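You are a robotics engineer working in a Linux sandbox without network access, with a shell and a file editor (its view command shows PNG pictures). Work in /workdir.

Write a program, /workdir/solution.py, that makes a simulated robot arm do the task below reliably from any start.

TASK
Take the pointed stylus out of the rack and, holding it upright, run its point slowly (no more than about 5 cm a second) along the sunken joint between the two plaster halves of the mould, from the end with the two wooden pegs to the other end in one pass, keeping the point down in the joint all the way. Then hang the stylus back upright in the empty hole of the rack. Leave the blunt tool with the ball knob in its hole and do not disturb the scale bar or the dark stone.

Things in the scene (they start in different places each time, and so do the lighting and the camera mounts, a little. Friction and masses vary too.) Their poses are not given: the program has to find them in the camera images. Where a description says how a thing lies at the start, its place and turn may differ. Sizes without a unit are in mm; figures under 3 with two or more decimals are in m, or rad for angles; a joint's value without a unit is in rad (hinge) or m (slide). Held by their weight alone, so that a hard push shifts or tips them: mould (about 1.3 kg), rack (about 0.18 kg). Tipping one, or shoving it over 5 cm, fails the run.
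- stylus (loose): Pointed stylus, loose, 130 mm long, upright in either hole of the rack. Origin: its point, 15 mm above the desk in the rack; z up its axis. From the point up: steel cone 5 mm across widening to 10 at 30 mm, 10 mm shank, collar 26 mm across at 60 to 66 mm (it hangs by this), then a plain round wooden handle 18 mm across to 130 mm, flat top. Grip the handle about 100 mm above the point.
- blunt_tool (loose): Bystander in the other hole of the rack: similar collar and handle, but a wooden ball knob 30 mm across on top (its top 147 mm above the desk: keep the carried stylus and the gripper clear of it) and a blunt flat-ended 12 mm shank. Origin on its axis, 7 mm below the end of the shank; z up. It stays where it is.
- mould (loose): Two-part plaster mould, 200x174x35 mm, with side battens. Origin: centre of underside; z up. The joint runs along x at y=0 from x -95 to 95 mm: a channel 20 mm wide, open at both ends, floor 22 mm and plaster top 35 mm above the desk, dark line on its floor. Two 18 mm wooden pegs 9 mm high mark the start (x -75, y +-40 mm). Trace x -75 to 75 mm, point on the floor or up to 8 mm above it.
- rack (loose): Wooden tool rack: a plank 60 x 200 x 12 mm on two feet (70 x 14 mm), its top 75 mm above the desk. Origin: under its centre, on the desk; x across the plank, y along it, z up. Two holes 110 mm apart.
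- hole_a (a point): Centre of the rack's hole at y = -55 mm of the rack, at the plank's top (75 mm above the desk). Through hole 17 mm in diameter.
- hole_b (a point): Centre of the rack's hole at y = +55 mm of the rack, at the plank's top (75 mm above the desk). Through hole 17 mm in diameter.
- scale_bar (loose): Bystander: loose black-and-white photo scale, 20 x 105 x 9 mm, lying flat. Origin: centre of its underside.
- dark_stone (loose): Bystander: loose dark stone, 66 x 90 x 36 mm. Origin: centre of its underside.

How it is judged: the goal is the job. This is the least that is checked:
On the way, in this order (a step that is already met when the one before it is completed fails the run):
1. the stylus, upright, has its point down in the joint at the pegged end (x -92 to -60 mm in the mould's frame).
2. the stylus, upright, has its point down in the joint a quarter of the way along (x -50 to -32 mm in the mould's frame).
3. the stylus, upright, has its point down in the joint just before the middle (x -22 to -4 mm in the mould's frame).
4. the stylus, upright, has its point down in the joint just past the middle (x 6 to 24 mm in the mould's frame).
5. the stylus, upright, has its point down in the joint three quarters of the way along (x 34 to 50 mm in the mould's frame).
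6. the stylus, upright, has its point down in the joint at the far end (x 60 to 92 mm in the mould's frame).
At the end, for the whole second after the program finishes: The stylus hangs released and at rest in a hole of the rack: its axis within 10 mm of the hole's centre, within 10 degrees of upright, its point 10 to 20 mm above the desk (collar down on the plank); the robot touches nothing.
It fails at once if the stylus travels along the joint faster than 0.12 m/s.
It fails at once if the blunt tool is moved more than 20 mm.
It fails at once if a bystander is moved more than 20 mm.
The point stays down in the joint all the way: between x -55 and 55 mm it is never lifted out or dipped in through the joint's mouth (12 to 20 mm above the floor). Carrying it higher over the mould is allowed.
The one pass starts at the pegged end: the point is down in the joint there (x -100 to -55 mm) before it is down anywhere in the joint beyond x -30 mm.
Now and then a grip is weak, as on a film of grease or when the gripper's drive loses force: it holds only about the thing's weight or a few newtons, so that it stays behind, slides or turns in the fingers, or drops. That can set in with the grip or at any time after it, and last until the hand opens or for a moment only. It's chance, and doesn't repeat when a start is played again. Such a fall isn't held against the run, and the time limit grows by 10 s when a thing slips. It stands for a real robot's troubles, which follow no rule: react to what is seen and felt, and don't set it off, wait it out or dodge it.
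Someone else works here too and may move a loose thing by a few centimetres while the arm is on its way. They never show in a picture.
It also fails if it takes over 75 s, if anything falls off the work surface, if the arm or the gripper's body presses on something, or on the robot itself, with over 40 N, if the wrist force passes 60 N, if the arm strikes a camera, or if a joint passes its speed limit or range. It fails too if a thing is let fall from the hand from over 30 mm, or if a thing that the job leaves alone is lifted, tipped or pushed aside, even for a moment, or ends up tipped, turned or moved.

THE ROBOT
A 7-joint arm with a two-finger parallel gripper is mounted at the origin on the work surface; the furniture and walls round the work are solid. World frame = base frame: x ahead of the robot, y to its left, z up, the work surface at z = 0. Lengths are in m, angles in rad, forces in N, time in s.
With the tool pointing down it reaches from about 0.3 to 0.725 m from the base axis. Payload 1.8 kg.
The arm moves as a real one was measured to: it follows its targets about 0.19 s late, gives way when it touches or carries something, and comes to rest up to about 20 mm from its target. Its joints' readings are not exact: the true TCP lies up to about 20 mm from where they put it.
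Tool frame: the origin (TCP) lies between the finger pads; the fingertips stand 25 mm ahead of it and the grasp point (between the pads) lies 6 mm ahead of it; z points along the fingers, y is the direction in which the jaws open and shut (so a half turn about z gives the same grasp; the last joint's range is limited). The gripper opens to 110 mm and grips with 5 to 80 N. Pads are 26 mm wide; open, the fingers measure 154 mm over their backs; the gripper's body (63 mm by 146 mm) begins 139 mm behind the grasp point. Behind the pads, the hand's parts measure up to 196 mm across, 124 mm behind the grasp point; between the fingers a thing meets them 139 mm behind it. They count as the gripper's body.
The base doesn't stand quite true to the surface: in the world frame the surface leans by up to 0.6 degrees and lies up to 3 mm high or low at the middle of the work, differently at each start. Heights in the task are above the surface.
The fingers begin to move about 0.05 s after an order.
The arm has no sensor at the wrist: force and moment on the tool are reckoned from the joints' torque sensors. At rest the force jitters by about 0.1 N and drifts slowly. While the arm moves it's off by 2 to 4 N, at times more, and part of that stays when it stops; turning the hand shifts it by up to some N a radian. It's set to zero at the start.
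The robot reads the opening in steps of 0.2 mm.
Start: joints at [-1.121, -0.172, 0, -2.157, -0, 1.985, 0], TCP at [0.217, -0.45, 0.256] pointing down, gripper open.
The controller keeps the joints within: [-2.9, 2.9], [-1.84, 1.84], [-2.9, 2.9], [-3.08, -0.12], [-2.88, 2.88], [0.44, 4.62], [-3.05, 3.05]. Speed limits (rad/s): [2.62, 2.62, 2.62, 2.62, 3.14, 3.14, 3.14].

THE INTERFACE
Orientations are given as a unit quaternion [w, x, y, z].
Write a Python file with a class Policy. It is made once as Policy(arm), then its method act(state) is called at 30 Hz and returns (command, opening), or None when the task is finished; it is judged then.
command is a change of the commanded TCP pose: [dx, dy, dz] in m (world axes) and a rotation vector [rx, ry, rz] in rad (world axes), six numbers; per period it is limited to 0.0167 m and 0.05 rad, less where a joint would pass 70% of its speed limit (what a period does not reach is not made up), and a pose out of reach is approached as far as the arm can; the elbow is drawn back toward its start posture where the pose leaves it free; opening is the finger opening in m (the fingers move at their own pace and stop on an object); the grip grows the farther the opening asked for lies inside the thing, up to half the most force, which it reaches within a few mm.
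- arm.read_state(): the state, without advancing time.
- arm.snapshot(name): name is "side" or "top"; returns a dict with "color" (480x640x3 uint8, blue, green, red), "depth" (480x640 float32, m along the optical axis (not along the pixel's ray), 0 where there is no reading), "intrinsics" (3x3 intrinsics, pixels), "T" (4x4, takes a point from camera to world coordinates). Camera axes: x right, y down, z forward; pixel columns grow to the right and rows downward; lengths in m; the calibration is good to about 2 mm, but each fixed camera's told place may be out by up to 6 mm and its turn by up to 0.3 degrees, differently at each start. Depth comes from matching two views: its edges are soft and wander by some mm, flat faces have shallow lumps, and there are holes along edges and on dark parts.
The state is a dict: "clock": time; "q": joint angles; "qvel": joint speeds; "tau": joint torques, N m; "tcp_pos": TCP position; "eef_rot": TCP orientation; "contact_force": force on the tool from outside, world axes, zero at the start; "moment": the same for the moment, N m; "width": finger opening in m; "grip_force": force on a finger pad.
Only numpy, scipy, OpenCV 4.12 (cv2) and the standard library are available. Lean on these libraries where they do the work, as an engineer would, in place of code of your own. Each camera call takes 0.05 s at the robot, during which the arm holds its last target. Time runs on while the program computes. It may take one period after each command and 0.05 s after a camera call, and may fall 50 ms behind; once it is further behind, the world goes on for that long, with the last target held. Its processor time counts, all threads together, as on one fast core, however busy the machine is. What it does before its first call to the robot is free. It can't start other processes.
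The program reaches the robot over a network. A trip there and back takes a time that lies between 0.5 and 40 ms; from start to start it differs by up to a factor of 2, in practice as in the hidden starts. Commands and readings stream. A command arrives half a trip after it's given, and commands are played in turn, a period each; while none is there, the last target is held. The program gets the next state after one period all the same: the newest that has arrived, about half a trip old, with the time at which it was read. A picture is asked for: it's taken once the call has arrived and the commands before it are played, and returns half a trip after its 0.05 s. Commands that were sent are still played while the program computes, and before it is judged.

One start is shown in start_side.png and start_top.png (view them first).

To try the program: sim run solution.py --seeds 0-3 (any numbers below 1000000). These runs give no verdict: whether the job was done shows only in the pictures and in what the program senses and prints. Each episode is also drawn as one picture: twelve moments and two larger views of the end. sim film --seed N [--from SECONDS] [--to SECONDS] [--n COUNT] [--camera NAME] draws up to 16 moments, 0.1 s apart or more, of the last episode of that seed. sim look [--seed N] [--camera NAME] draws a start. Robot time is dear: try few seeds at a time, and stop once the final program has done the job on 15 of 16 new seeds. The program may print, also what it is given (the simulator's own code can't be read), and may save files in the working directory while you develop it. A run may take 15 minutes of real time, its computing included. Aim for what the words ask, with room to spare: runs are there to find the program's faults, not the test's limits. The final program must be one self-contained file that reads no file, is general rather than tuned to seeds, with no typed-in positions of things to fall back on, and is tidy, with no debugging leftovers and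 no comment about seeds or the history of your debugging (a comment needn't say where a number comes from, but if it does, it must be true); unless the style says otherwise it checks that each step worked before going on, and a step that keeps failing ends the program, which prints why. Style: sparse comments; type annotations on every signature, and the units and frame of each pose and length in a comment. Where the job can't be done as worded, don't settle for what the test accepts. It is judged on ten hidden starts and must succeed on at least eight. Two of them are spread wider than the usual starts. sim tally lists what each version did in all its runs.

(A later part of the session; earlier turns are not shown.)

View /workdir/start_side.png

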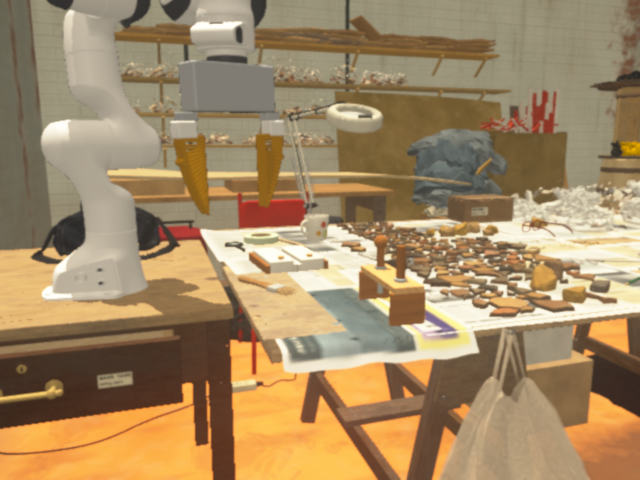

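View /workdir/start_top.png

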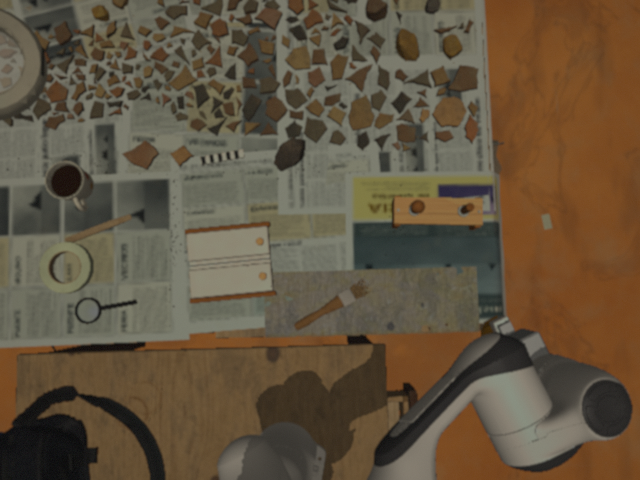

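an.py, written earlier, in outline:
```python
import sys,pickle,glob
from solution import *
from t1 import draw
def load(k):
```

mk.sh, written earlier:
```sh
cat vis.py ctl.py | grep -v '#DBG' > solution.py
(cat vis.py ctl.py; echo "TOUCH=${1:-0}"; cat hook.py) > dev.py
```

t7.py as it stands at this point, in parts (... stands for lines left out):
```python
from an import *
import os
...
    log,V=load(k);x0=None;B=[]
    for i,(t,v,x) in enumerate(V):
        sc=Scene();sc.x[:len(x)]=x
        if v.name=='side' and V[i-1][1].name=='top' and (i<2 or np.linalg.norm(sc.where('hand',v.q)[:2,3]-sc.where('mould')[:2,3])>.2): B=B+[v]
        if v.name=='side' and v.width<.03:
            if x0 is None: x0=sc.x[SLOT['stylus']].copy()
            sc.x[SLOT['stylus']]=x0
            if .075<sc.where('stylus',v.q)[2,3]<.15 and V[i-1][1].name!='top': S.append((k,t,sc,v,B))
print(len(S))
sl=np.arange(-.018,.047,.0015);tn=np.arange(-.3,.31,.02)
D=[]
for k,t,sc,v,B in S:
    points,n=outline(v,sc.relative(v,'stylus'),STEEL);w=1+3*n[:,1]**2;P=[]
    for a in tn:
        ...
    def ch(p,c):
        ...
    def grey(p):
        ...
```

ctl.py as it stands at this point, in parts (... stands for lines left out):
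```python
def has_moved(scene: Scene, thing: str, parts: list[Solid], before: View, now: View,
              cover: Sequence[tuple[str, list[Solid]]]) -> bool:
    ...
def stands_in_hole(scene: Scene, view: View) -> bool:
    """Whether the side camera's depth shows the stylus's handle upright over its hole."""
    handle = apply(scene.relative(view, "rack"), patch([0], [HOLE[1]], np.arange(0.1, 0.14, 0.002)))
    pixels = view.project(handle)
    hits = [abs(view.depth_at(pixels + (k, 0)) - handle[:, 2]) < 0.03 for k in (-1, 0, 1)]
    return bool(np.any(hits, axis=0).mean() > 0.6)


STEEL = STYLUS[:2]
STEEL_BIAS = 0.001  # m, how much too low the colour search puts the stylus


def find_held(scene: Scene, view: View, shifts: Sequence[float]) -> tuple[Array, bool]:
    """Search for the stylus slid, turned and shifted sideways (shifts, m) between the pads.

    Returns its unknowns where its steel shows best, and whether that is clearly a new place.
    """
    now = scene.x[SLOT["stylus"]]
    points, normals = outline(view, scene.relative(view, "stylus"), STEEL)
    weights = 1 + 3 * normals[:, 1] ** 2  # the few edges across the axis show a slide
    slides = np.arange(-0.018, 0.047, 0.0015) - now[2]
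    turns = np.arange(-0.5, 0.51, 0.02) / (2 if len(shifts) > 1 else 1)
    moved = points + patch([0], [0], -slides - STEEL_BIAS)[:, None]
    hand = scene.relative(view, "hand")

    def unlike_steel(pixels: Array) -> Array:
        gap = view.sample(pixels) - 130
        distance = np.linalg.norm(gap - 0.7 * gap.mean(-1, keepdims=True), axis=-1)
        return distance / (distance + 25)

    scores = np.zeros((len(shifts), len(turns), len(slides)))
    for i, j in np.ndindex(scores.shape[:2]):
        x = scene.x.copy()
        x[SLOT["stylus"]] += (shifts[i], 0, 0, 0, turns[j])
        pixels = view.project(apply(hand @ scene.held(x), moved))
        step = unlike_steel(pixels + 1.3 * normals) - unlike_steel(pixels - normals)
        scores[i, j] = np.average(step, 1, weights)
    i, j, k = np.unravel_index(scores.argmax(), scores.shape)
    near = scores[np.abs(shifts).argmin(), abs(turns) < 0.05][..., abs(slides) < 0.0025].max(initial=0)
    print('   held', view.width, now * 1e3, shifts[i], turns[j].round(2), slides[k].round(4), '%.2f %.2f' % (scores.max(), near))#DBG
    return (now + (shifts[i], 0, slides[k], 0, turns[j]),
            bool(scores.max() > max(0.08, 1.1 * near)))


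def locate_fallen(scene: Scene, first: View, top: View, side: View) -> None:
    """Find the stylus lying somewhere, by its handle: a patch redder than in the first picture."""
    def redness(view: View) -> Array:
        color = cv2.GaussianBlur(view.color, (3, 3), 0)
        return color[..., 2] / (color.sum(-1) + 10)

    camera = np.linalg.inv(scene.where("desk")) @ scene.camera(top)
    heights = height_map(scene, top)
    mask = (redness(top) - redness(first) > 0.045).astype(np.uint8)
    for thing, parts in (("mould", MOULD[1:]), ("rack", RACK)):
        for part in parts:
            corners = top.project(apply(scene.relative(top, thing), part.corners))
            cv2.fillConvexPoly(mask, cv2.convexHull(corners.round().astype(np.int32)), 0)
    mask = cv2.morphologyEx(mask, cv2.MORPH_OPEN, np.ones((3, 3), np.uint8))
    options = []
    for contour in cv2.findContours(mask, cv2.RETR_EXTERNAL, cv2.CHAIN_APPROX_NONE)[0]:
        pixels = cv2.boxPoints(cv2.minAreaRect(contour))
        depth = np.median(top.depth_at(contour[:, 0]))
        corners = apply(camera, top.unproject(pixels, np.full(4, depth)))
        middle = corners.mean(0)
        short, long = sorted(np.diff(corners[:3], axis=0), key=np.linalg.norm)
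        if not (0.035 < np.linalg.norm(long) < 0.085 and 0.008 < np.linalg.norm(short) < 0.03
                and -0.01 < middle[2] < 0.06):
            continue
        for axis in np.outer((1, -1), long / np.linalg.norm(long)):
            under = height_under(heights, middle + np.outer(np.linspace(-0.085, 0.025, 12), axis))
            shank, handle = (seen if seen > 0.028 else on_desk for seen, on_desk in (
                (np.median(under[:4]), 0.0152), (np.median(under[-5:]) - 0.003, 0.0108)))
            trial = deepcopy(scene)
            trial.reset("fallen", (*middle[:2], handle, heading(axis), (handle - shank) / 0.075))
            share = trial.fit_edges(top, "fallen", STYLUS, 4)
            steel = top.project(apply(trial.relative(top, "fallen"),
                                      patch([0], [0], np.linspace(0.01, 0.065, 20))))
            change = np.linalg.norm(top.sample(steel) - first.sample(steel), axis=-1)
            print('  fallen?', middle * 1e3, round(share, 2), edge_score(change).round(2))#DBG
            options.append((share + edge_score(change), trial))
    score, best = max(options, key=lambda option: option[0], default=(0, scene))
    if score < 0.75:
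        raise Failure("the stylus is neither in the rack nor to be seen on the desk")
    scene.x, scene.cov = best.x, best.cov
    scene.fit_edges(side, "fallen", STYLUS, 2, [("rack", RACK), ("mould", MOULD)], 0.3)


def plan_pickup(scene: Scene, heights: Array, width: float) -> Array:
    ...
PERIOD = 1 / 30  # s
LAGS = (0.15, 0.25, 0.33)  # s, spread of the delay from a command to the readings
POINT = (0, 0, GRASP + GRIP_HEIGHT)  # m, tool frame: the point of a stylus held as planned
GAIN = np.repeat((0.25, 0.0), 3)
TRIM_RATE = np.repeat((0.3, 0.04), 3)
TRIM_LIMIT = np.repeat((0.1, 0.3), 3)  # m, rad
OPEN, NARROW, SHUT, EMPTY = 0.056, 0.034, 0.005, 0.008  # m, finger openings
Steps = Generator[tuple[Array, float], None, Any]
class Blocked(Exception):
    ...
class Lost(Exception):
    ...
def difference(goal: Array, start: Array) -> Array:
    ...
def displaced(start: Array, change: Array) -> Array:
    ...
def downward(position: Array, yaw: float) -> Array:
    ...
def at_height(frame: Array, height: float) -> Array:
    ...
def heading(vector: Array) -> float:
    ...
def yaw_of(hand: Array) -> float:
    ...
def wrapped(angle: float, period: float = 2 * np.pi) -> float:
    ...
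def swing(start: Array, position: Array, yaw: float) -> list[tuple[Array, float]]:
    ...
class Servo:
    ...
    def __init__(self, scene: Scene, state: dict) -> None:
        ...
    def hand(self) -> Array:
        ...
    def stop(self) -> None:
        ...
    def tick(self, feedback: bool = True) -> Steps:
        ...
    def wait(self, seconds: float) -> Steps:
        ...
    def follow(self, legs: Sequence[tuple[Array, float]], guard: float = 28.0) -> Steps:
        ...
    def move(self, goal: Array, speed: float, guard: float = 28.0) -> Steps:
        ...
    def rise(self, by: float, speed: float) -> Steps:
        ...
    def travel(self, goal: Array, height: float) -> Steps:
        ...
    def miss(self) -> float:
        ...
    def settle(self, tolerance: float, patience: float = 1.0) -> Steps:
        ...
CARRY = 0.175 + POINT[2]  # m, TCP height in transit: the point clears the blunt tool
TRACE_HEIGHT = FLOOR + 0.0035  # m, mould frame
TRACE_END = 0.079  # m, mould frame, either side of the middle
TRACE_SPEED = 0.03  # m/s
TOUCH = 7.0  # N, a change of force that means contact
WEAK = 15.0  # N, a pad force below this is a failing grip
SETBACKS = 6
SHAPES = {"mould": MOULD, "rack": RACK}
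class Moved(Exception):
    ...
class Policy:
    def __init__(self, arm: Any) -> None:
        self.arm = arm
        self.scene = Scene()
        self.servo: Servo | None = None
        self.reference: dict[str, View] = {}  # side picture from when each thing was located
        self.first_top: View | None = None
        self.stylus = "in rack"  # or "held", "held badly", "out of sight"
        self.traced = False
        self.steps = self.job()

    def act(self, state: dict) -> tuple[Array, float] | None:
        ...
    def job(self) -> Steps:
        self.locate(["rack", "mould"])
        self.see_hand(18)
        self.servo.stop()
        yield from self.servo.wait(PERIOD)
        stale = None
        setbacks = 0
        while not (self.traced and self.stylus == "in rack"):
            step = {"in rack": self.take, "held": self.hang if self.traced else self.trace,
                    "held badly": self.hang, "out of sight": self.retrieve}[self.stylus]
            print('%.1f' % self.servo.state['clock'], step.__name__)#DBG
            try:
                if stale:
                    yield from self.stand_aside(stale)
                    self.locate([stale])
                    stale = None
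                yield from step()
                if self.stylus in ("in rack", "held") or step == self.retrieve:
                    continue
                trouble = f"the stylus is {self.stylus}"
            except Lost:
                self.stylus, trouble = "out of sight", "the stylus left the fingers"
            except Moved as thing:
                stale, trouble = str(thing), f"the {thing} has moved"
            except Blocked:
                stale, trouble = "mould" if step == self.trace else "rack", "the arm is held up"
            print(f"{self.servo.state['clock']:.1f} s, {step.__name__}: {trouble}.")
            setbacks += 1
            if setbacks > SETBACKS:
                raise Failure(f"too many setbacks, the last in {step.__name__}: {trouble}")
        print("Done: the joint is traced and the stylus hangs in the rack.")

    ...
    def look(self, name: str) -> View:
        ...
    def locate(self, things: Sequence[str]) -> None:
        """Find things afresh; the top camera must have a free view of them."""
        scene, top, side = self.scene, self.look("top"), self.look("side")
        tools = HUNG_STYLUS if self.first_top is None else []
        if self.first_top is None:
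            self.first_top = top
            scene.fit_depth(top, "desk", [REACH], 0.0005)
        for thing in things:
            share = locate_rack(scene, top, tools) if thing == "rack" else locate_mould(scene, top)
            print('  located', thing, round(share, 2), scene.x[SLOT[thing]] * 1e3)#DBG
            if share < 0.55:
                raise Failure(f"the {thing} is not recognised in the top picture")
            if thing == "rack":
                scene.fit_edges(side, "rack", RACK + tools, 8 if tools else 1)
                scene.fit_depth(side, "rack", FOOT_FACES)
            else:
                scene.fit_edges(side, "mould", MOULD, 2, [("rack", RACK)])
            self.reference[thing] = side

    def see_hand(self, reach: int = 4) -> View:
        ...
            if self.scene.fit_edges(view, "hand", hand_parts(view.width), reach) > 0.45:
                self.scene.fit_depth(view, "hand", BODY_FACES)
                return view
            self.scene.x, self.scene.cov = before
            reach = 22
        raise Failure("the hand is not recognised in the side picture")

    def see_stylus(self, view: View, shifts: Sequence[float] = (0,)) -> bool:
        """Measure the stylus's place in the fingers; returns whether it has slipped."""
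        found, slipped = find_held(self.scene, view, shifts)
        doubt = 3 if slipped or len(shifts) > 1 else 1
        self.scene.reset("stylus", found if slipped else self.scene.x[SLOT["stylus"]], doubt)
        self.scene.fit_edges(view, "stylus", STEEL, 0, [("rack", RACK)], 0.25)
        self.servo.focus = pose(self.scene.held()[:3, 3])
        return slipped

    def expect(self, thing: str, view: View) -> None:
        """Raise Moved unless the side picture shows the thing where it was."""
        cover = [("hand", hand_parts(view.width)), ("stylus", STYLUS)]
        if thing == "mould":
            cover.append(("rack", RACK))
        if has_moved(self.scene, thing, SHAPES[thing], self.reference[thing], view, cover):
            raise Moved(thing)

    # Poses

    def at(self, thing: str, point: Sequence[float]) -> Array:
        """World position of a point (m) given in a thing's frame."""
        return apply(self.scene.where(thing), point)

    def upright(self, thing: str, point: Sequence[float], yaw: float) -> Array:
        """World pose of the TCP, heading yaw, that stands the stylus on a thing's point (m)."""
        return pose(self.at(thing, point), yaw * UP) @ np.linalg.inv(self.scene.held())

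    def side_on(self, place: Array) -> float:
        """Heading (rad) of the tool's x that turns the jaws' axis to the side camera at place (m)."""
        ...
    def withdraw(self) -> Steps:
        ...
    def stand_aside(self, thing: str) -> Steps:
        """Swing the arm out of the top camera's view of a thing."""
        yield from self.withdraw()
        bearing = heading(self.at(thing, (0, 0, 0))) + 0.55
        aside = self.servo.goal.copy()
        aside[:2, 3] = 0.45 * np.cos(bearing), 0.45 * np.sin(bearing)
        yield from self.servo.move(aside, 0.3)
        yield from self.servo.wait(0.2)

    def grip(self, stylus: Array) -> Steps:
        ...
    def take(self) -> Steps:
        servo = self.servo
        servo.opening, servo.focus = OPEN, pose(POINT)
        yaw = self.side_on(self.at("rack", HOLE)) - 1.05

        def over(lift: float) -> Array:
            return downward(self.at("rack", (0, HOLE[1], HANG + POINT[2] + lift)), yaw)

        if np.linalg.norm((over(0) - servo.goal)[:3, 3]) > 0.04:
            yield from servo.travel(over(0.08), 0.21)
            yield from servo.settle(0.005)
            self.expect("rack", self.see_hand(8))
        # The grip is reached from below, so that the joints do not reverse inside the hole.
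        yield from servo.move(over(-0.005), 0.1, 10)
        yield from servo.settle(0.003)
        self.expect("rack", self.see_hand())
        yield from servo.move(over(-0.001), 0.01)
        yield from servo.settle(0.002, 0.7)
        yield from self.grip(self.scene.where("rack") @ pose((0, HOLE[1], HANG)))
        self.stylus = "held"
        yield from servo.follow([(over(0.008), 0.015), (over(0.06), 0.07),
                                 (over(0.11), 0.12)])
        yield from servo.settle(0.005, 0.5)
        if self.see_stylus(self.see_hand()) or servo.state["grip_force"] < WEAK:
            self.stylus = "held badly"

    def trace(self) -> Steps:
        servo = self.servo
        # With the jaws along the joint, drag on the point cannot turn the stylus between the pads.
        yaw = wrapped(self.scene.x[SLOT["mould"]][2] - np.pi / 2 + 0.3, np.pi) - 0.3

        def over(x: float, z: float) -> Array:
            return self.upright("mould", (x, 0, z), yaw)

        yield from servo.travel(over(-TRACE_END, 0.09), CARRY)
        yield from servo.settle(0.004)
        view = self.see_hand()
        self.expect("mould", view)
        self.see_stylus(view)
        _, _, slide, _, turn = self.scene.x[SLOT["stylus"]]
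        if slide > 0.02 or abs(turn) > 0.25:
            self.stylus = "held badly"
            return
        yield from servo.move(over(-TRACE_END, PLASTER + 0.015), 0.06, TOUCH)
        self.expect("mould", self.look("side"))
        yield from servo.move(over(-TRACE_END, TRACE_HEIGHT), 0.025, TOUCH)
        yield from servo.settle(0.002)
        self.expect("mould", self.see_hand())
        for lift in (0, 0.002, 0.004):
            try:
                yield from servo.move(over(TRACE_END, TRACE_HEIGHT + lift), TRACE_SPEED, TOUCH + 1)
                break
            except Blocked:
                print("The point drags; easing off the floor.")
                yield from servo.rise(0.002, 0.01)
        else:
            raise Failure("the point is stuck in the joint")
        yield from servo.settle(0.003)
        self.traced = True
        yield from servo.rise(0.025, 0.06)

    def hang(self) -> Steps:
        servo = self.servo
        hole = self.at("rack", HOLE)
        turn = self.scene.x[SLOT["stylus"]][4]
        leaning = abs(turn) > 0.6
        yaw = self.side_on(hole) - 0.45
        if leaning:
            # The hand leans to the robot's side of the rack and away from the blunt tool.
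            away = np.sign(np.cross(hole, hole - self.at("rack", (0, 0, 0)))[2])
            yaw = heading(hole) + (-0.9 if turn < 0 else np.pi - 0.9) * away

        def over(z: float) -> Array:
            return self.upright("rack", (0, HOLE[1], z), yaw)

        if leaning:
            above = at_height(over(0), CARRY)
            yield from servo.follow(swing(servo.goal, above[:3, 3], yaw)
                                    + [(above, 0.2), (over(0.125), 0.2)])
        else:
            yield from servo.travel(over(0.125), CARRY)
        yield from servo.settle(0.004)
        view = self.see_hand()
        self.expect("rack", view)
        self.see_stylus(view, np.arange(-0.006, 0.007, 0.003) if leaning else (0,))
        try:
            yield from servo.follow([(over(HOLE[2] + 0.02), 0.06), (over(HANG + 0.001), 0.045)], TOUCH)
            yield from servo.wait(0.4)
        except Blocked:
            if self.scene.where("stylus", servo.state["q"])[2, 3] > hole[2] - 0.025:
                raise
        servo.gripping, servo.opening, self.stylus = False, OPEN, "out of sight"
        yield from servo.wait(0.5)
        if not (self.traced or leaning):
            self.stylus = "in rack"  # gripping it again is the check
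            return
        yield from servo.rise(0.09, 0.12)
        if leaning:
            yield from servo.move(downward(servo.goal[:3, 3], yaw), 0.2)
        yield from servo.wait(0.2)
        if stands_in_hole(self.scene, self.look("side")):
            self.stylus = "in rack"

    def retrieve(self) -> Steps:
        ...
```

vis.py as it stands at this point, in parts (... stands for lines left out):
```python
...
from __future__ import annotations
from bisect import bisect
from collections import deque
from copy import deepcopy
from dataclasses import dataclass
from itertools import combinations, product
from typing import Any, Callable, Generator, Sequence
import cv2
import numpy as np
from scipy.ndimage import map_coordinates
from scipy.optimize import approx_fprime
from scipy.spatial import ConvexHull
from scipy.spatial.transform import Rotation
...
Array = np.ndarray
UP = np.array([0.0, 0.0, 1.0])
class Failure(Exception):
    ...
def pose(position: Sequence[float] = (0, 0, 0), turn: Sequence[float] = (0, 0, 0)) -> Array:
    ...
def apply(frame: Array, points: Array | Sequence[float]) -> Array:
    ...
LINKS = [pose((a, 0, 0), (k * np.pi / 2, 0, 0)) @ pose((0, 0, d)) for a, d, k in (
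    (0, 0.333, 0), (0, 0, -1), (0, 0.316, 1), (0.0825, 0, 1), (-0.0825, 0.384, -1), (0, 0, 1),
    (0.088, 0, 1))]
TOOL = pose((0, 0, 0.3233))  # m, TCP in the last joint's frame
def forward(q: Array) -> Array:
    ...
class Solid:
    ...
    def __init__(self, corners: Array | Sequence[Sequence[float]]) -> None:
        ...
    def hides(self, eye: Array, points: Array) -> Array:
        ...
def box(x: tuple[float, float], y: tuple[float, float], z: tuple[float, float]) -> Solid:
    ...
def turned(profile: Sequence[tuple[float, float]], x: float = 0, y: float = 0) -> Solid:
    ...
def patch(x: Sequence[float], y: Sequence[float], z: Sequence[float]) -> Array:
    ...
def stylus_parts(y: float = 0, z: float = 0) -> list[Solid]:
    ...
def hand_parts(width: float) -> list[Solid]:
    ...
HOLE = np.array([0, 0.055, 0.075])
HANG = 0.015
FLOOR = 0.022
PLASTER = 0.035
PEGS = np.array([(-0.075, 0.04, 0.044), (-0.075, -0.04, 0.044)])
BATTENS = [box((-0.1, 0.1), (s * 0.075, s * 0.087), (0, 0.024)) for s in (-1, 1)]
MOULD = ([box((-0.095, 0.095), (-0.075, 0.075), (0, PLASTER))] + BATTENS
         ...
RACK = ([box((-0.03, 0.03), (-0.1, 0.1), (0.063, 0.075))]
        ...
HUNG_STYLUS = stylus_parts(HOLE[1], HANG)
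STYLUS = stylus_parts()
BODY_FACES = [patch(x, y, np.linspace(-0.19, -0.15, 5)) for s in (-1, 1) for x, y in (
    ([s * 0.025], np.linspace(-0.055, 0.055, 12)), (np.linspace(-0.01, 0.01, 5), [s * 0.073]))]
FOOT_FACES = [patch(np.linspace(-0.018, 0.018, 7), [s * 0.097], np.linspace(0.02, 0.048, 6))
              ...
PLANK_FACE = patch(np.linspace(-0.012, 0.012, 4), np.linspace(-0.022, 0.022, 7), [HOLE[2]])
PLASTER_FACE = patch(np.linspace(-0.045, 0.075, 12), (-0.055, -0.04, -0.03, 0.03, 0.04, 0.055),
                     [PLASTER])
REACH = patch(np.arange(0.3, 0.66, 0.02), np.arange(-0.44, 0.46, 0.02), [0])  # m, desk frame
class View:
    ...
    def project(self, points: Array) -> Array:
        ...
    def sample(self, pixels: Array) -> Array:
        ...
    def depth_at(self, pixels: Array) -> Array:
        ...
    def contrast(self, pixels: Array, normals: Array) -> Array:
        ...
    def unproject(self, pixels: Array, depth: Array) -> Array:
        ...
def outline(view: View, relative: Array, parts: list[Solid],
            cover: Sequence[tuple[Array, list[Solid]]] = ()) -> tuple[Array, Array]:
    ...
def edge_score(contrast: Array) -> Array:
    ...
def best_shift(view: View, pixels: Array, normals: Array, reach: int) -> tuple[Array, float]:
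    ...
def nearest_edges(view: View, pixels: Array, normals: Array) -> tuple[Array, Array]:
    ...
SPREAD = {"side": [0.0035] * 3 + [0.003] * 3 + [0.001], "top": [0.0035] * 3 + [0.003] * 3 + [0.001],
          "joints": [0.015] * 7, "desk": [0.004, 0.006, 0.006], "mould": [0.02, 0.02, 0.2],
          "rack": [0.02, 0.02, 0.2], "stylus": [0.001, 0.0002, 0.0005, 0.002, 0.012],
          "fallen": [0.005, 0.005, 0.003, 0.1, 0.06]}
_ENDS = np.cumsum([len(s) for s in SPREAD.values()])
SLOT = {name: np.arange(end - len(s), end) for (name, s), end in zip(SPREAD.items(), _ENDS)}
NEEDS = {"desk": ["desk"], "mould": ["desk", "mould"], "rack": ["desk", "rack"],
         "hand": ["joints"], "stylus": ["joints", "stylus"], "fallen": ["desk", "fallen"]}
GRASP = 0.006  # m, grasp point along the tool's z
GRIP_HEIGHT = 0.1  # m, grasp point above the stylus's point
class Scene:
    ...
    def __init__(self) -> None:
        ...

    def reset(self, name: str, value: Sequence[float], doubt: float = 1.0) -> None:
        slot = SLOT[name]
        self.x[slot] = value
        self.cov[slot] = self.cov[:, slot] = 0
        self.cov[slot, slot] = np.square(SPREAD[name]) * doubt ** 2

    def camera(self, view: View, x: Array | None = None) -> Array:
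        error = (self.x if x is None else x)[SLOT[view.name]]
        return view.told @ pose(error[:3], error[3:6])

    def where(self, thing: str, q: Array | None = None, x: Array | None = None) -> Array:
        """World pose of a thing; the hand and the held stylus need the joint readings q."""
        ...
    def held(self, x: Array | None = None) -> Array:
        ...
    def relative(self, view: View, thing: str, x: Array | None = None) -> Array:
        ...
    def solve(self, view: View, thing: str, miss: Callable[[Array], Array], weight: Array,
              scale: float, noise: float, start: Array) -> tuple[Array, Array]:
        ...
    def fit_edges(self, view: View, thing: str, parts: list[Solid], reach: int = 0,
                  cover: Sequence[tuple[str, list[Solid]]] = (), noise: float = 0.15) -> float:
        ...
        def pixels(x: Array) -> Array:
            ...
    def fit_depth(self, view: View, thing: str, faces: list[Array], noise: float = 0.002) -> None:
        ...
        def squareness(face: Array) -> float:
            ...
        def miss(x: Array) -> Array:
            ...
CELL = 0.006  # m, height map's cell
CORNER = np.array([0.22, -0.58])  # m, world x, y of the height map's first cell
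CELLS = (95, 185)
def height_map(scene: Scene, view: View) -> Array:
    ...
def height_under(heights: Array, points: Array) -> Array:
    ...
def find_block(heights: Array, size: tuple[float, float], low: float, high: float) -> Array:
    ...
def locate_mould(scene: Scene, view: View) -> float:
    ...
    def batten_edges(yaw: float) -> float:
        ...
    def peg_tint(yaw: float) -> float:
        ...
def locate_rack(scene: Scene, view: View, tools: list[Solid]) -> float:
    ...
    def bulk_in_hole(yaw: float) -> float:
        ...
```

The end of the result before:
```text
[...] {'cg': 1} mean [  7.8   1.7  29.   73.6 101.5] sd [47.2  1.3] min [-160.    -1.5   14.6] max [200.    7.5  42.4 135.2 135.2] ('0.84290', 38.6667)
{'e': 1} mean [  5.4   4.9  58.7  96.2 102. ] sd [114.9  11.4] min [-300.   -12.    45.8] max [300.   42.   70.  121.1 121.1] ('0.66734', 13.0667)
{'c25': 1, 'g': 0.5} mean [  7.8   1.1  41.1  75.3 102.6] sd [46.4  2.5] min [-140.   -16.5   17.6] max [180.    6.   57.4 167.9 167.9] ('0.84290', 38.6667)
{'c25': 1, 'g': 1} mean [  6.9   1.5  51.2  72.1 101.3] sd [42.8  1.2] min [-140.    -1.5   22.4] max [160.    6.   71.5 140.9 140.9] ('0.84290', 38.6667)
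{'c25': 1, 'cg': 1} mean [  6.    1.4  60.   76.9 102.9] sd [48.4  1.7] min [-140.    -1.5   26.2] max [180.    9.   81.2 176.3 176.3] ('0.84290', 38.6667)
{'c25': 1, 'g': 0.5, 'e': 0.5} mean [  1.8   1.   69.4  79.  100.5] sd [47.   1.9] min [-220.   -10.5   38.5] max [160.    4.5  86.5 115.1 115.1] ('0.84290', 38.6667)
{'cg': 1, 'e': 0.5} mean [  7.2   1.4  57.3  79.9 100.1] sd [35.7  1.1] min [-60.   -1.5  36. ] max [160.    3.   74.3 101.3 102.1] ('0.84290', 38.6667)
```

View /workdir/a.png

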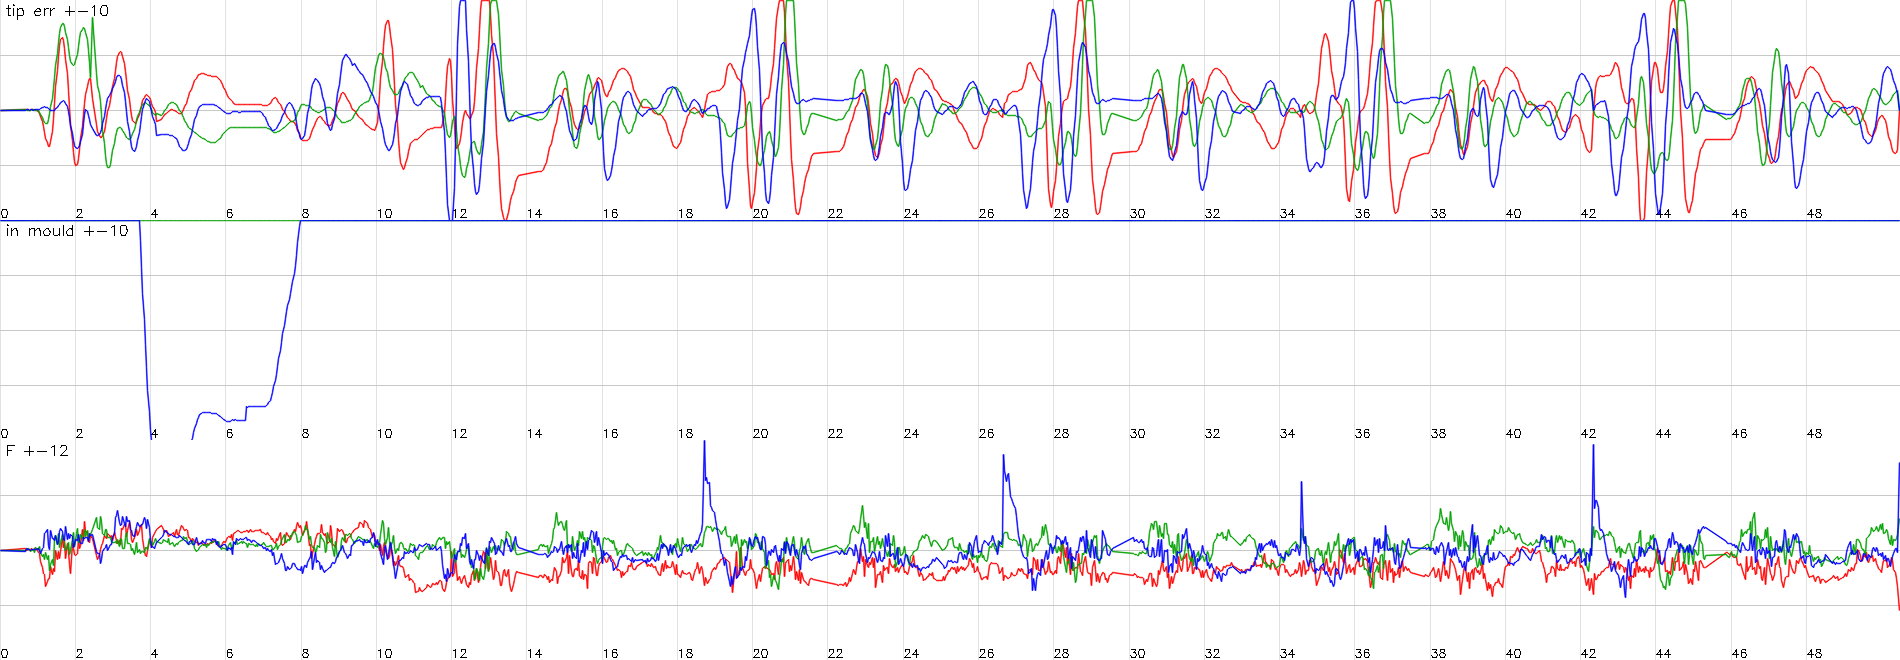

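```bash
cd /workdir; sed -i "s/and V\[i-1\]\[1\].name!='top': S/and V[i-1][1].name!='top' and (sc.where('stylus',v.q)[2,3]>.105 or np.linalg.norm(sc.where('stylus',v.q)[:2,3]-sc.where('rack')[:2,3])>.1): S/; s/^for W in (.*/for W in ({'cg':1},{'c25':1,'g':1},{'cg':1,'e':.5},{'cg':1,'e':.3},{'c25':1,'g':1,'e':.5},{'cg':1,'g':.5,'e':.5},{'cg':1,'c25':.5,'g':.5,'e':.5}):/" t7.py; python3 t7.py
```

```text
57
{'cg': 1} mean [  3.5   1.6  30.1  69.2 100.1] sd [31.8  1.2] min [-60.   -1.5  15.3] max [100.    3.   42.4 102.6 104.1] ('0.84290', 36.375)
{'c25': 1, 'g': 1} mean [  2.8   1.4  52.9  67.7 100.1] sd [31.   1.1] min [-60.   -1.5  23.5] max [ 80.    3.   71.5  98.8 102.6] ('0.84290', 36.375)
{'cg': 1, 'e': 0.5} mean [  1.8   1.3  58.8  77.9 100. ] sd [29.3  1.2] min [-60.   -1.5  36. ] max [ 80.    3.   74.3  94.1 100.8] ('0.84290', 36.375)
{'cg': 1, 'e': 0.3} mean [  2.5   1.3  47.3  75.6 100. ] sd [29.3  1.2] min [-60.   -1.5  27.7] max [ 80.    3.   61.1  96.2 101.1] ('0.84290', 36.375)
{'c25': 1, 'g': 1, 'e': 0.5} mean [  2.5   1.3  81.7  74.3 100. ] sd [29.5  1.1] min [-60.   -1.5  44.4] max [ 80.    3.  100.6  94.8 101.1] ('0.84290', 36.375)
{'cg': 1, 'g': 0.5, 'e': 0.5} mean [  2.1   1.4  69.5  75.9 100. ] sd [28.2  1.1] min [-60.   -1.5  42.6] max [ 60.    3.   87.3  94.1 100.6] ('0.84290', 36.375)
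{'cg': 1, 'c25': 0.5, 'g': 0.5, 'e': 0.5} mean [  2.1   1.3  85.3  74.5 100. ] sd [29.9  1.1] min [-60.   -1.5  47.8] max [ 80.    3.  106.7  95.5 101.1] ('0.84290', 36.375)
```

```bash
cd /workdir; python3 - <<'E'
def rep(s,a,b):
    assert a in s,a
    return s.replace(a,b)
s=open('ctl.py').read()
a=s.index('def find_held');b=s.index('def locate_fallen')
s=s[:a]+'''def find_held(scene: Scene, view: View, backdrops: list[View], shifts: Sequence[float],
              margin: float) -> Array:
    """Search for the stylus's steel slid, turned or shifted sideways (shifts, m) between the pads.

    Returns the change to its unknowns; each must improve the match by the factor margin to count.
    """
    points, normals = outline(view, scene.relative(view, "stylus"), STEEL)
    weights = 1 + 3 * normals[:, 1] ** 2  # the few edges across the axis show a slide
    slides = np.arange(-0.018, 0.047, 0.0015) - scene.x[SLOT["stylus"]][2]
    turns = np.arange(-0.4, 0.41, 0.02) / (2 if len(shifts) > 1 else 1)
    slid = points + patch([0], [0], -slides - STEEL_BIAS)[:, None]
    hand = scene.relative(view, "hand")

    spot = view.project(scene.relative(view, "stylus")[:3, 3]).astype(int)
    window = tuple(slice(max(0, centre - 90), centre + 90) for centre in spot[::-1])
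    color = view.color[window]
    change = np.min([np.linalg.norm(color - old.color[window], axis=-1) for old in backdrops], 0)
    tint = np.linalg.norm(color - color.mean(-1, keepdims=True), axis=-1)
    steely = np.zeros_like(view.depth)
    steely[window] = (change / (change + 20) + 0.5) * 20 / (tint + 20)

    scores = np.zeros((len(shifts), len(turns), len(slides)))
    for i, j in np.ndindex(scores.shape[:2]):
        x = scene.x.copy()
        x[SLOT["stylus"]] += (shifts[i], 0, 0, 0, turns[j])
        pixels = view.project(apply(hand @ scene.held(x), slid))
        inside, outside = (cv2.remap(steely, (pixels + k * normals).astype(np.float32), None,
                                     cv2.INTER_LINEAR) for k in (-1, 1.5))
        contrast = view.contrast(pixels, normals)
        scores[i, j] = np.average(inside - outside + 0.5 * contrast / (contrast + 25), 1, weights)
    i, j, k = np.unravel_index(scores.argmax(), scores.shape)
    print('   held', view.width, scene.x[SLOT["stylus"]] * 1e3, shifts[i], turns[j].round(2), slides[k].round(4), '%.2f %.2f %.2f' % (scores.max(), scores[:, abs(turns) < 0.05].max(), scores[..., abs(slides) < 0.0025].max()))#DBG
    needed = scores.max() / margin
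    if needed < 0.35:
        return np.zeros(5)
    return np.array([shifts[i], 0, slides[k] * (scores[..., abs(slides) < 0.0025].max(initial=0) <= needed),
                     0, turns[j] * (scores[:, abs(turns) < 0.05].max() <= needed)])


'''+s[b:]
a=s.index('    def see_stylus');b=s.index('    def expect')
s=s[:a]+'''    def see_stylus(self, view: View, shifts: Sequence[float] = (0,)) -> bool:
        """Measure the stylus's place in the fingers; returns whether it has slipped.

        shifts (m) are the sideways places to try.
        """
        unsure = self.bumped or len(shifts) > 1
        change = find_held(self.scene, view, self.backdrops, shifts, 1.0 if unsure else 1.08)
        self.scene.reset("stylus", self.scene.x[SLOT["stylus"]] + change,
                         3 if unsure or change[4] else 1)
        self.scene.fit_edges(view, "stylus", STEEL, 0, [("rack", RACK)], 0.25)
        self.servo.focus = pose(self.scene.held()[:3, 3])
        self.bumped = False
        return bool(change.any())

'''+s[b:]
s=rep(s,'''        self.first_top: View | None = None
''','''        self.backdrops: list[View] = []  # side pictures with the arm out of the way
        self.first_top: View | None = None
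        self.bumped = False
''')
s=rep(s,'''        tools = HUNG_STYLUS if''','''        self.backdrops.append(side)
        tools = HUNG_STYLUS if''')
s=rep(s,'''            except Blocked:
                stale,''','''            except Blocked:
                self.bumped = self.servo.gripping
                stale,''')
s=rep(s,'''        self.expect("mould", self.see_hand())
        for lift''','''        self.backdrops.append(self.see_hand())
        self.expect("mould", self.backdrops[-1])
        for lift''') if 0 else s
s=rep(s,'''                print("The point drags; easing off the floor.")
''','''                print("The point drags; easing off the floor.")
                self.bumped = True
''')
s=rep(s,'''        self.traced = True
''','''        self.traced = True
        self.backdrops.append(self.look("side"))  # shows the rack without the stylus
''')
s=s.replace("# side pictures with the arm out of the way","# side pictures of what lies behind the stylus")
open('ctl.py','w').write(s)
E
sh mk.sh;  sim run dev.py --seeds 20 | grep -v drawn; sh mk.sh 'lambda r:(r.uniform(1.2,9) if r.random()<.75 else r.uniform(14,18),r.uniform(.08,.2),.0185)';  sim run dev.py --seeds 30-35 | grep -v -e drawn -e stay
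```

```text
seed 20: ran (40.28 s, 1.0 s of it while the program computed)
  peaks (forces smoothed over 0.04 s; joint_speed as a share of its limit): {'wrist_N': 3.13, 'joint_speed': 0.29}; upsets: ['mould was moved 26 mm at 11.8 s']
  printed:
      located rack 0.86 [ 484.  -334.4  292.1]
      located mould 0.84 [ 525.6  177.6 1594.4]
    0.8 take
      stay rack 0.99
      stay rack 0.99
       held 0.0152 [-0.7  0.  -1.2  0.  -0.2] 0 -0.02 0.0012 0.78 0.78 0.78
    9.5 trace
      stay mould 0.31
    12.8 s, trace: the mould has moved.
    12.8 trace
      located mould 0.83 [ 505.7  196.6 1593.3]
      stay mould 0.97
       held 0.0152 [-0.9  0.  -1.1 -0.1 -1.5] 0 -0.04 0.0011 0.57 0.57 0.57
      stay mould 0.95
      stay mould 0.95
    29.2 hang
      stay rack 0.77
       held 0.0152 [-1.6  0.  -1.  -0.  -7.4] 0 0.0 0.001 0.84 0.84 0.84
    Done: the joint is traced and the stylus hangs in the rack.
    joints [  5.9  -1.    5.  -10.6  27.9  -3.4  24.4]
    key 0.72348
1 run
seed 30: ran (37.52 s, 0.78 s of it while the program computed)
  peaks (forces smoothed over 0.04 s; joint_speed as a share of its limit): {'wrist_N': 13.86, 'joint_speed': 0.29}
  printed:
      located rack 0.84 [ 492.1 -329.6 3038.8]
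      located mould 0.88 [ 492.4  181.3 1254.1]
    0.8 take
    FAULT (7.183333991479659, 0.10875351426783647, 0.0185)
       held 0.0152 [-0.3  0.  -1.2  0.  -1.3] 0 0.04 -0.0003 0.88 0.88 0.88
    10.1 trace
       held 0.0152 [ 0.1 -0.  -1.3  0.2  3.6] 0 0.0 -0.0017 0.87 0.87 0.87
    The point drags; easing off the floor.
    26.2 hang
       held 0.0152 [ 0.1 -0.  -1.2  0.2  4.1] 0 0.02 0.0072 0.82 0.82 0.32
    Done: the joint is traced and the stylus hangs in the rack.
    joints [ 1.6  5.1 12.2 -3.  19.7 -0.6 32.6]
    key 0.30546
seed 31: ran (58.1 s, 1.26 s of it while the program computed)
  peaks (forces smoothed over 0.04 s; joint_speed as a share of its limit): {'wrist_N': 2.97, 'joint_speed': 0.33}; upsets: ['mould was moved 18 mm at 12.9 s']
  printed:
      located rack 0.79 [ 596.8 -230.8 2960.1]
      located mould 0.88 [ 520.1  116.9 1538.2]
    0.9 take
    FAULT (4.542014272106823, 0.12924556296995837, 0.0185)
       held 0.0152 [-0.6  0.  -1.4  0.  -4.9] 0 0.02 -0.0001 0.69 0.69 0.69
    10.4 trace
    13.6 s, trace: the mould has moved.
    13.6 trace
      located mould 0.82 [ 521.6  140.7 1539.6]
       held 0.014400000000000001 [-0.6 -0.  -1.4  0.  -3.9] 0 -0.02 0.0314 0.58 0.58 0.29
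    19.6 s, trace: the stylus is held badly.
    19.6 hang
       held 0.014400000000000001 [-0.7 -0.  30.   0.  -6.4] 0 0.0 -0.0015 0.71 0.71 0.71
    27.3 take
       held 0.014 [ 0.1  0.  -0.7  0.  -8. ] 0 0.0 -0.0008 0.69 0.69 0.69
    33.6 trace
       held 0.014 [-0.1  0.  -0.7 -0.1 -8.9] 0 -0.02 0.0007 0.57 0.57 0.57
    47.1 hang
       held 0.014 [ -0.4   0.   -0.6  -0.1 -12.5] 0 0.0 0.0006 0.70 0.70 0.70
    Done: the joint is traced and the stylus hangs in the rack.
    joints [-0.1  5.5  6.9 -6.9 30.3 -0.8 29.1]
    key 0.31335
seed 32: ran (44.84 s, 0.51 s of it while the program computed)
  peaks (forces smoothed over 0.04 s; joint_speed as a share of its limit): {'wrist_N': 3.17, 'joint_speed': 0.29}
  printed:
      located rack 0.79 [ 534.7 -294.1   98.5]
      located mould 0.95 [ 413.2  173.6 1435.3]
    0.7 take
    FAULT (2.2711792016401455, 0.17287696786693518, 0.0185)
    10.4 s, take: the stylus left the fingers.
    10.4 retrieve
    10.9 take
       held 0.0152 [-0.7  0.  -1.4  0.  -1. ] 0 0.04 -0.0001 0.59 0.59 0.59
    19.2 trace
       held 0.0152 [-0.5 -0.  -1.3  0.1  1. ] 0 0.04 -0.0017 0.74 0.74 0.74
    33.5 hang
       held 0.0152 [ 0.2 -0.  -1.3  0.1  8.1] 0 0.0 -0.0002 0.65 0.65 0.65
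    Done: the joint is traced and the stylus hangs in the rack.
    joints [ -3.1  -0.6  12.6 -13.3  30.9  -3.4  16.6]
    key 0.61768
seed 33: ran (70.7 s, 1.38 s of it while the program computed)
  peaks (forces smoothed over 0.04 s; joint_speed as a share of its limit): {'wrist_N': 2.97, 'joint_speed': 0.37}; upsets: ['mould was moved 18 mm at 35.9 s']
  printed:
      located rack 0.93 [ 476. -174. 3169.]
      located mould 0.95 [ 505.8  199.6 1322.6]
    0.7 take
    FAULT (2.151945914313724, 0.1228924224576105, 0.0185)
       held 0.0146 [-1.3  0.  -1.   0.  -4.7] 0 0.06 0.028 0.63 0.63 0.19
    10.3 s, take: the stylus is held badly.
    10.3 hang
       held 0.0146 [-1.1 -0.  27.1  0.1 -1.4] 0 0.02 0.0014 0.59 0.59 0.59
    15.1 take
       held 0.016 [-0.5  0.  -0.7  0.   2.7] 0 -0.02 0.0112 0.54 0.54 0.25
    21.3 s, take: the stylus is held badly.
    21.3 hang
       held 0.016 [-0.7  0.  10.5 -0.1  1.3] 0 0.02 0.0 0.59 0.59 0.59
    26.6 take
       held 0.014 [-0.2  0.  -0.7  0.  -4.7] 0 -0.02 -0.0008 0.58 0.58 0.58
    33.2 trace
    36.5 s, trace: the mould has moved.
    36.5 trace
      located mould 0.98 [ 523.5  203.8 1322.4]
       held 0.014 [-0.6  0.  -0.8 -0.2 -8.4] 0 0.0 -0.0007 0.71 0.71 0.71
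    53.0 hang
    57.5 s, hang: the rack has moved.
    57.5 hang
      located rack 0.96 [ 474.  -172.1 3164.4]
       held 0.014 [-0.5  0.  -0.7 -0.2 -8. ] 0 0.0 0.0007 0.67 0.67 0.67
    68.6 s, hang: the stylus is out of sight.
    68.6 retrieve
    Done: the joint is traced and the stylus hangs in the rack.
    joints [  7.6   0.5   5.8 -15.9  13.8  10.2  32.6]
    key 0.85816
seed 34: ran (57.59 s, 1.58 s of it while the program computed)
  peaks (forces smoothed over 0.04 s; joint_speed as a share of its limit): {'wrist_N': 2.75, 'joint_speed': 0.33}
  printed:
      located rack 0.85 [ 607.4 -195.2  243.6]
      located mould 0.93 [ 454.1  132.  1721.4]
    1.0 take
    FAULT (5.210162126608754, 0.11221837532426163, 0.0185)
       held 0.0152 [-0.   0.  -1.4  0.  -2.2] 0 -0.04 -0.0001 0.62 0.62 0.62
    11.4 trace
       held 0.0146 [-0.1  0.  -1.3 -0.  -2.2] 0 -0.02 0.0283 0.55 0.55 0.21
    14.8 s, trace: the stylus is held badly.
    14.8 hang
       held 0.0146 [-0.3  0.  27.1 -0.  -5.4] 0 -0.02 -0.0001 0.57 0.57 0.57
    21.2 take
       held 0.0152 [ 0.5  0.  -0.7  0.  -8.8] 0 -0.02 0.0007 0.61 0.61 0.61
    27.9 trace
       held 0.0152 [ 0.3  0.  -0.6 -0.1 -9.4] 0 -0.02 0.0006 0.60 0.60 0.60
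    41.7 hang
       held 0.0152 [  0.1   0.   -0.5  -0.  -11.8] 0 0.0 0.0005 0.57 0.57 0.57
    51.2 s, hang: the stylus is out of sight.
    51.2 retrieve
      located rack 0.88 [ 608.4 -190.5  243.7]
      located mould 0.93 [ 453.6  134.1 1719.6]
    Done: the joint is traced and the stylus hangs in the rack.
    joints [ 0.3  7.2  9.6 -6.2 23.8 -0.7 19.6]
    key 0.77829
seed 35: ran (60.83 s, 1.16 s of it while the program computed)
  peaks (forces smoothed over 0.04 s; joint_speed as a share of its limit): {'wrist_N': 2.62, 'joint_speed': 0.34}; upsets: ['mould was moved 22 mm at 13.2 s']
  printed:
      located rack 0.9 [ 529.  -366.2  248.5]
      located mould 0.92 [ 449.5   40.4 2018.3]
    1.1 take
    FAULT (6.269192416423908, 0.14273770360144017, 0.0185)
       held 0.0152 [ -0.8   0.   -1.    0.  -15.6] 0 0.0 0.001 0.66 0.66 0.66
    11.0 trace
    15.3 s, trace: the mould has moved.
    15.3 trace
      located mould 0.91 [ 452.7   20.1 2020.2]
       held 0.0146 [ -0.9   0.   -0.9  -0.1 -16.5] 0 -0.02 0.0279 0.66 0.66 0.28
    21.4 s, trace: the stylus is held badly.
    21.4 hang
       held 0.0146 [ -1.1   0.   27.   -0.  -19.5] 0 0.0 -0.0 0.69 0.69 0.69
    28.9 take
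       held 0.0152 [  0.7   0.   -1.1   0.  -11.2] 0 -0.02 0.0011 0.67 0.67 0.67
    35.9 trace
       held 0.0152 [  0.5   0.   -1.   -0.1 -13.6] 0 -0.02 0.001 0.67 0.67 0.67
    49.9 hang
       held 0.0152 [  0.1   0.   -1.   -0.1 -17.2] 0 0.0 0.001 0.69 0.69 0.69
    Done: the joint is traced and the stylus hangs in the rack.
    joints [ -0.    1.7   8.  -11.1  29.6  -1.5  21.7]
    key 0.71198
6 run
```

```bash
cd /workdir; python3 - <<'E'
def rep(s,a,b):
    assert a in s,a
    return s.replace(a,b)
s=open('ctl.py').read()
a=s.index('        yield from servo.move(over(-TRACE_END, PLASTER + 0.015)');b=s.index('        self.traced = True')
s=s[:a]+'''        yield from servo.move(over(-TRACE_END, PLASTER + 0.015), 0.06, TOUCH)
        self.expect("mould", self.look("side"))
        yield from servo.move(over(-TRACE_END, TRACE_HEIGHT), 0.025, TOUCH)
        yield from servo.settle(0.002)
        self.expect("mould", self.see_hand())
        yield from self.probe(over, -TRACE_END)#DBG
        x = -TRACE_END
        for _ in range(4):
            slide = self.slide_seen()
            if slide:
                print(f"The stylus has slid {slide * 1e3:.0f} mm in the fingers.")
                yield from servo.move(over(x, TRACE_HEIGHT), 0.015)
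            try:
                yield from servo.move(over(TRACE_END, TRACE_HEIGHT), TRACE_SPEED, TOUCH)
                break
            except Blocked:
                print("The point drags; easing off the floor.")
                yield from servo.rise(0.002, 0.01)
                yield from servo.wait(0.3)
                x = self.point_in("mould")[0]
        else:
            raise Failure("the point is stuck in the joint")
        yield from servo.settle(0.003)
        yield from self.probe(over, TRACE_END)#DBG
'''+s[b:]
s=rep(s,'''    def expect(''','''    def slide_seen(self) -> float:
        """How far (m) the stylus has slid since it was last measured; its point may be hidden."""
        slide = find_held(self.scene, self.look("side"), self.backdrops, (0,), 1.15)[2]
        self.scene.x[SLOT["stylus"][2]] += slide
        return float(slide)

    def expect(''')
s=rep(s,'''    def upright(''','''    def point_in(self, thing: str) -> Array:
        """Position (m) of the held stylus's point in a thing's frame."""
        point = self.scene.where("stylus", self.servo.state["q"])[:3, 3]
        return apply(np.linalg.inv(self.scene.where(thing)), point)

    def upright(''')
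s=rep(s,'self.scene.where("stylus", servo.state["q"])[2, 3] > hole[2] - 0.025','self.point_in("rack")[2] > HOLE[2] - 0.025')
s=rep(s,'''        if self.see_stylus(self.see_hand()) or''','''        view = self.reference["rack"] = self.see_hand()
        self.scene.loosen("rack", (0.001, 0.001, 0.01))  # the shank may have nudged it
        self.scene.fit_edges(view, "rack", RACK)
        if self.see_stylus(view) or''')
s=rep(s,"axis=0).mean() > 0.6)","axis=0).mean() > 0.35)")
s=rep(s,"bearing = heading(self.at(thing, (0, 0, 0))) + 0.55","bearing = min(heading(self.at(thing, (0, 0, 0))) + 0.55, 1.05)")
open('ctl.py','w').write(s)
s=open('vis.py').read()
s=rep(s,'''    def camera(''','''    def loosen(self, name: str, spread: Sequence[float]) -> None:
        self.cov[SLOT[name], SLOT[name]] += np.square(spread)

    def camera(''')
open('vis.py','w').write(s)
s=open('hook.py').read()
s=s.replace("    def act(","""    def probe(s, over, x):
        if not PROBE: return
        sv = s.servo; M = s.scene.where('mould'); o = []
        base = over(x, TRACE_HEIGHT)
        for d in (1, -1):
            yield from sv.wait(.3)
            f0 = sv.state['contact_force'] @ M[:3, 1]; tr = []
            for y in np.arange(0, .014, .0002):
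                sv.goal = pose(M[:3, 1] * y * d) @ base; yield from sv.tick()
                tr.append((s.point_in('mould')[1] * 1e3, -d * (sv.state['contact_force'] @ M[:3, 1] - f0)))
                if tr[-1][1] > 3.5: break
            o.append(tr[-1]); yield from sv.move(base, .02); yield from sv.settle(.003)
        print('PROBE walls', np.array(o).ravel(), 'centre %.1f' % ((o[0][0] + o[1][0]) / 2))
    def act(""")
open('hook.py','w').write(s)
E
sed -i 's/echo "FAULT=${1:-None}"/echo "FAULT=${1:-None}; PROBE=${2:-0}"/' mk.sh; sh mk.sh None 1
cat > t8.py <<'E'
from an import *
import os,solution
o=[]
for k in sorted(os.listdir('runs')):
    log,V=load(k);B=[]
    for i,(t,v,x) in enumerate(V):
        sc=Scene();sc.x[:len(x)]=x
        if v.name=='side' and V[i-1][1].name=='top': B=B+[v] if i<2 or np.linalg.norm(sc.where('hand',v.q)[:2,3]-sc.where('mould')[:2,3])>.2 else B
        elif v.name=='side' and v.width<.03 and sc.where('stylus',v.q)[2,3]<.04 and np.linalg.norm(sc.where('stylus',v.q)[:2,3]-sc.where('mould')[:2,3])<.09:
            a=find_held(sc,v,B,(0,),1.15)[2];sc.x[SLOT['stylus'][2]]-=.006;b=find_held(sc,v,B,(0,),1.15)[2];o.append('%s:%.0f/%.0f'%(k[2:5],a*1e3,b*1e3))
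print(o)
E
python3 t8.py; sim run dev.py --seeds 35,1,0,26 | grep -v -e drawn -e stay
```

```text
['305:7/13', '305:7/13', '313:0/0', '313:0/0', '509:0/6', '509:0/6', '526:-0/6', '535:0/7', '543:0/9', '543:0/6', '554:-0/6', '576:0/6', '576:0/8', '576:0/6', '578:0/8', '578:0/7', '616:0/8', '616:0/8', '617:-0/6', '617:-0/6', '641:0/9', '667:-0/6', '684:0/8', '684:0/10', '689:-0/6', '689:0/9', '711:0/7', '711:0/7', '723:0/9', '723:0/9', '744:0/7', '744:0/8', '778:0/10', '778:0/8', '823:0/7', '842:-0/0', '842:0/7', '854:0/8', '854:-0/5', '857:0/6', '858:0/7', '858:-0/0']
seed 35: ran (59.86 s, 1.47 s of it while the program computed)
  peaks (forces smoothed over 0.04 s; joint_speed as a share of its limit): {'wrist_N': 3.31, 'joint_speed': 0.31}; upsets: ['mould was moved 22 mm at 13.2 s']
  printed:
      located rack 0.9 [ 529.  -366.2  248.5]
      located mould 0.92 [ 449.5   40.4 2018.3]
    1.1 take
       held 0.0152 [ -0.7   0.   -1.    0.  -15.4] 0 0.0 0.001 0.66 0.66 0.66
    11.0 trace
    15.3 s, trace: the mould has moved.
    15.3 trace
      located mould 0.91 [ 453.4   20.3 2020.3]
       held 0.0152 [ -0.9   0.   -0.9  -0.1 -16.7] 0 0.0 0.0009 0.69 0.69 0.69
    PROBE walls [  9.3   1.4 -11.    2.7] centre -0.8
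       held 0.0152 [ -1.1   0.   -0.9  -0.1 -18.7] 0 0.0 -0.0006 0.54 0.54 0.54
    PROBE walls [ 9.6  1.  -6.5  3.6] centre 1.6
    48.8 hang
       held 0.0152 [ -1.1   0.   -0.9  -0.1 -18.5] 0 0.0 0.0009 0.69 0.69 0.69
    Done: the joint is traced and the stylus hangs in the rack.
    joints [  1.2   1.7   7.  -11.   29.1  -0.1  23.1]
    key 0.71198
seed 1: ran (51.25 s, 0.94 s of it while the program computed)
  peaks (forces smoothed over 0.04 s; joint_speed as a share of its limit): {'wrist_N': 2.73, 'joint_speed': 0.29}
  printed:
      located rack 0.93 [ 491.3 -125.9 3088.1]
      located mould 0.88 [ 444.3  138.3 2017.1]
    0.9 take
       held 0.0152 [-0.7  0.  -1.3  0.  -7.4] 0 0.0 -0.0002 0.65 0.65 0.65
    9.9 trace
       held 0.0152 [-0.7 -0.  -1.3  0.  -6.6] 0 0.02 -0.0002 0.64 0.64 0.64
    PROBE walls [ 10.2   3.3 -11.7   0.8] centre -0.8
       held 0.0152 [-0.5  0.  -1.3 -0.1 -4.6] 0 0.0 0.0013 0.44 0.44 0.44
    PROBE walls [ 11.    1.1 -12.1   0.4] centre -0.5
    40.7 hang
       held 0.0152 [-0.4  0.  -1.3 -0.1 -4.4] 0 0.0 -0.0002 0.69 0.69 0.69
    Done: the joint is traced and the stylus hangs in the rack.
    joints [  7.    0.5   4.6 -14.6  19.8   4.2  24.4]
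    key 0.85425
seed 0: ran (50.27 s, 1.12 s of it while the program computed)
  peaks (forces smoothed over 0.04 s; joint_speed as a share of its limit): {'wrist_N': 3.37, 'joint_speed': 0.29}
  printed:
      located rack 0.82 [ 608.4 -225.5  139.3]
      located mould 0.95 [ 513.2  109.7 1083.6]
    1.1 take
       held 0.0152 [-0.   0.  -1.3  0.  -8. ] 0 0.0 0.0013 0.86 0.86 0.86
    11.1 trace
       held 0.0152 [-0.1  0.  -1.2 -0.  -8.3] 0 0.02 -0.0003 0.67 0.67 0.67
    PROBE walls [ 8.6  3.7 -4.5  3.5] centre 2.0
       held 0.0152 [ 0.1  0.  -1.1 -0.1 -7.3] 0 0.0 -0.0004 0.63 0.63 0.63
    PROBE walls [ 9.4  2.9 -3.5  3.5] centre 3.0
    39.9 hang
       held 0.0152 [ 0.1  0.  -1.1 -0.1 -7.1] 0 -0.02 0.0011 0.86 0.86 0.86
    Done: the joint is traced and the stylus hangs in the rack.
    joints [-4.   8.6 13.2 -4.4 30.5 -3.5 15.3]
    key 0.74493
seed 26: ran (52.14 s, 0.96 s of it while the program computed)
  peaks (forces smoothed over 0.04 s; joint_speed as a share of its limit): {'wrist_N': 2.97, 'joint_speed': 0.34}
  printed:
      located rack 0.83 [ 582.3 -285.1 2944.5]
      located mould 0.83 [ 470.3    7.3 1778.7]
    1.0 take
       held 0.0152 [-0.   0.  -1.   0.   0.9] 0 0.06 -0.0005 0.82 0.81 0.82
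    11.2 trace
       held 0.0152 [ 0.5 -0.  -1.   0.2  5.7] 0 0.02 -0.0005 0.71 0.71 0.71
    PROBE walls [ 10.9   2.3 -11.1   3.7] centre -0.1
       held 0.0152 [ 0.8 -0.  -1.   0.1  8.5] 0 0.02 -0.0005 0.65 0.65 0.65
    PROBE walls [12.   1.1 -3.2  3.6] centre 4.4
    40.8 hang
       held 0.0152 [ 0.9 -0.  -1.   0.1  8.8] 0 0.02 -0.0005 0.77 0.77 0.77
    Done: the joint is traced and the stylus hangs in the rack.
    joints [  5.7   2.5   2.1 -12.6  24.    2.8  28. ]
    key 0.55442
4 run
```

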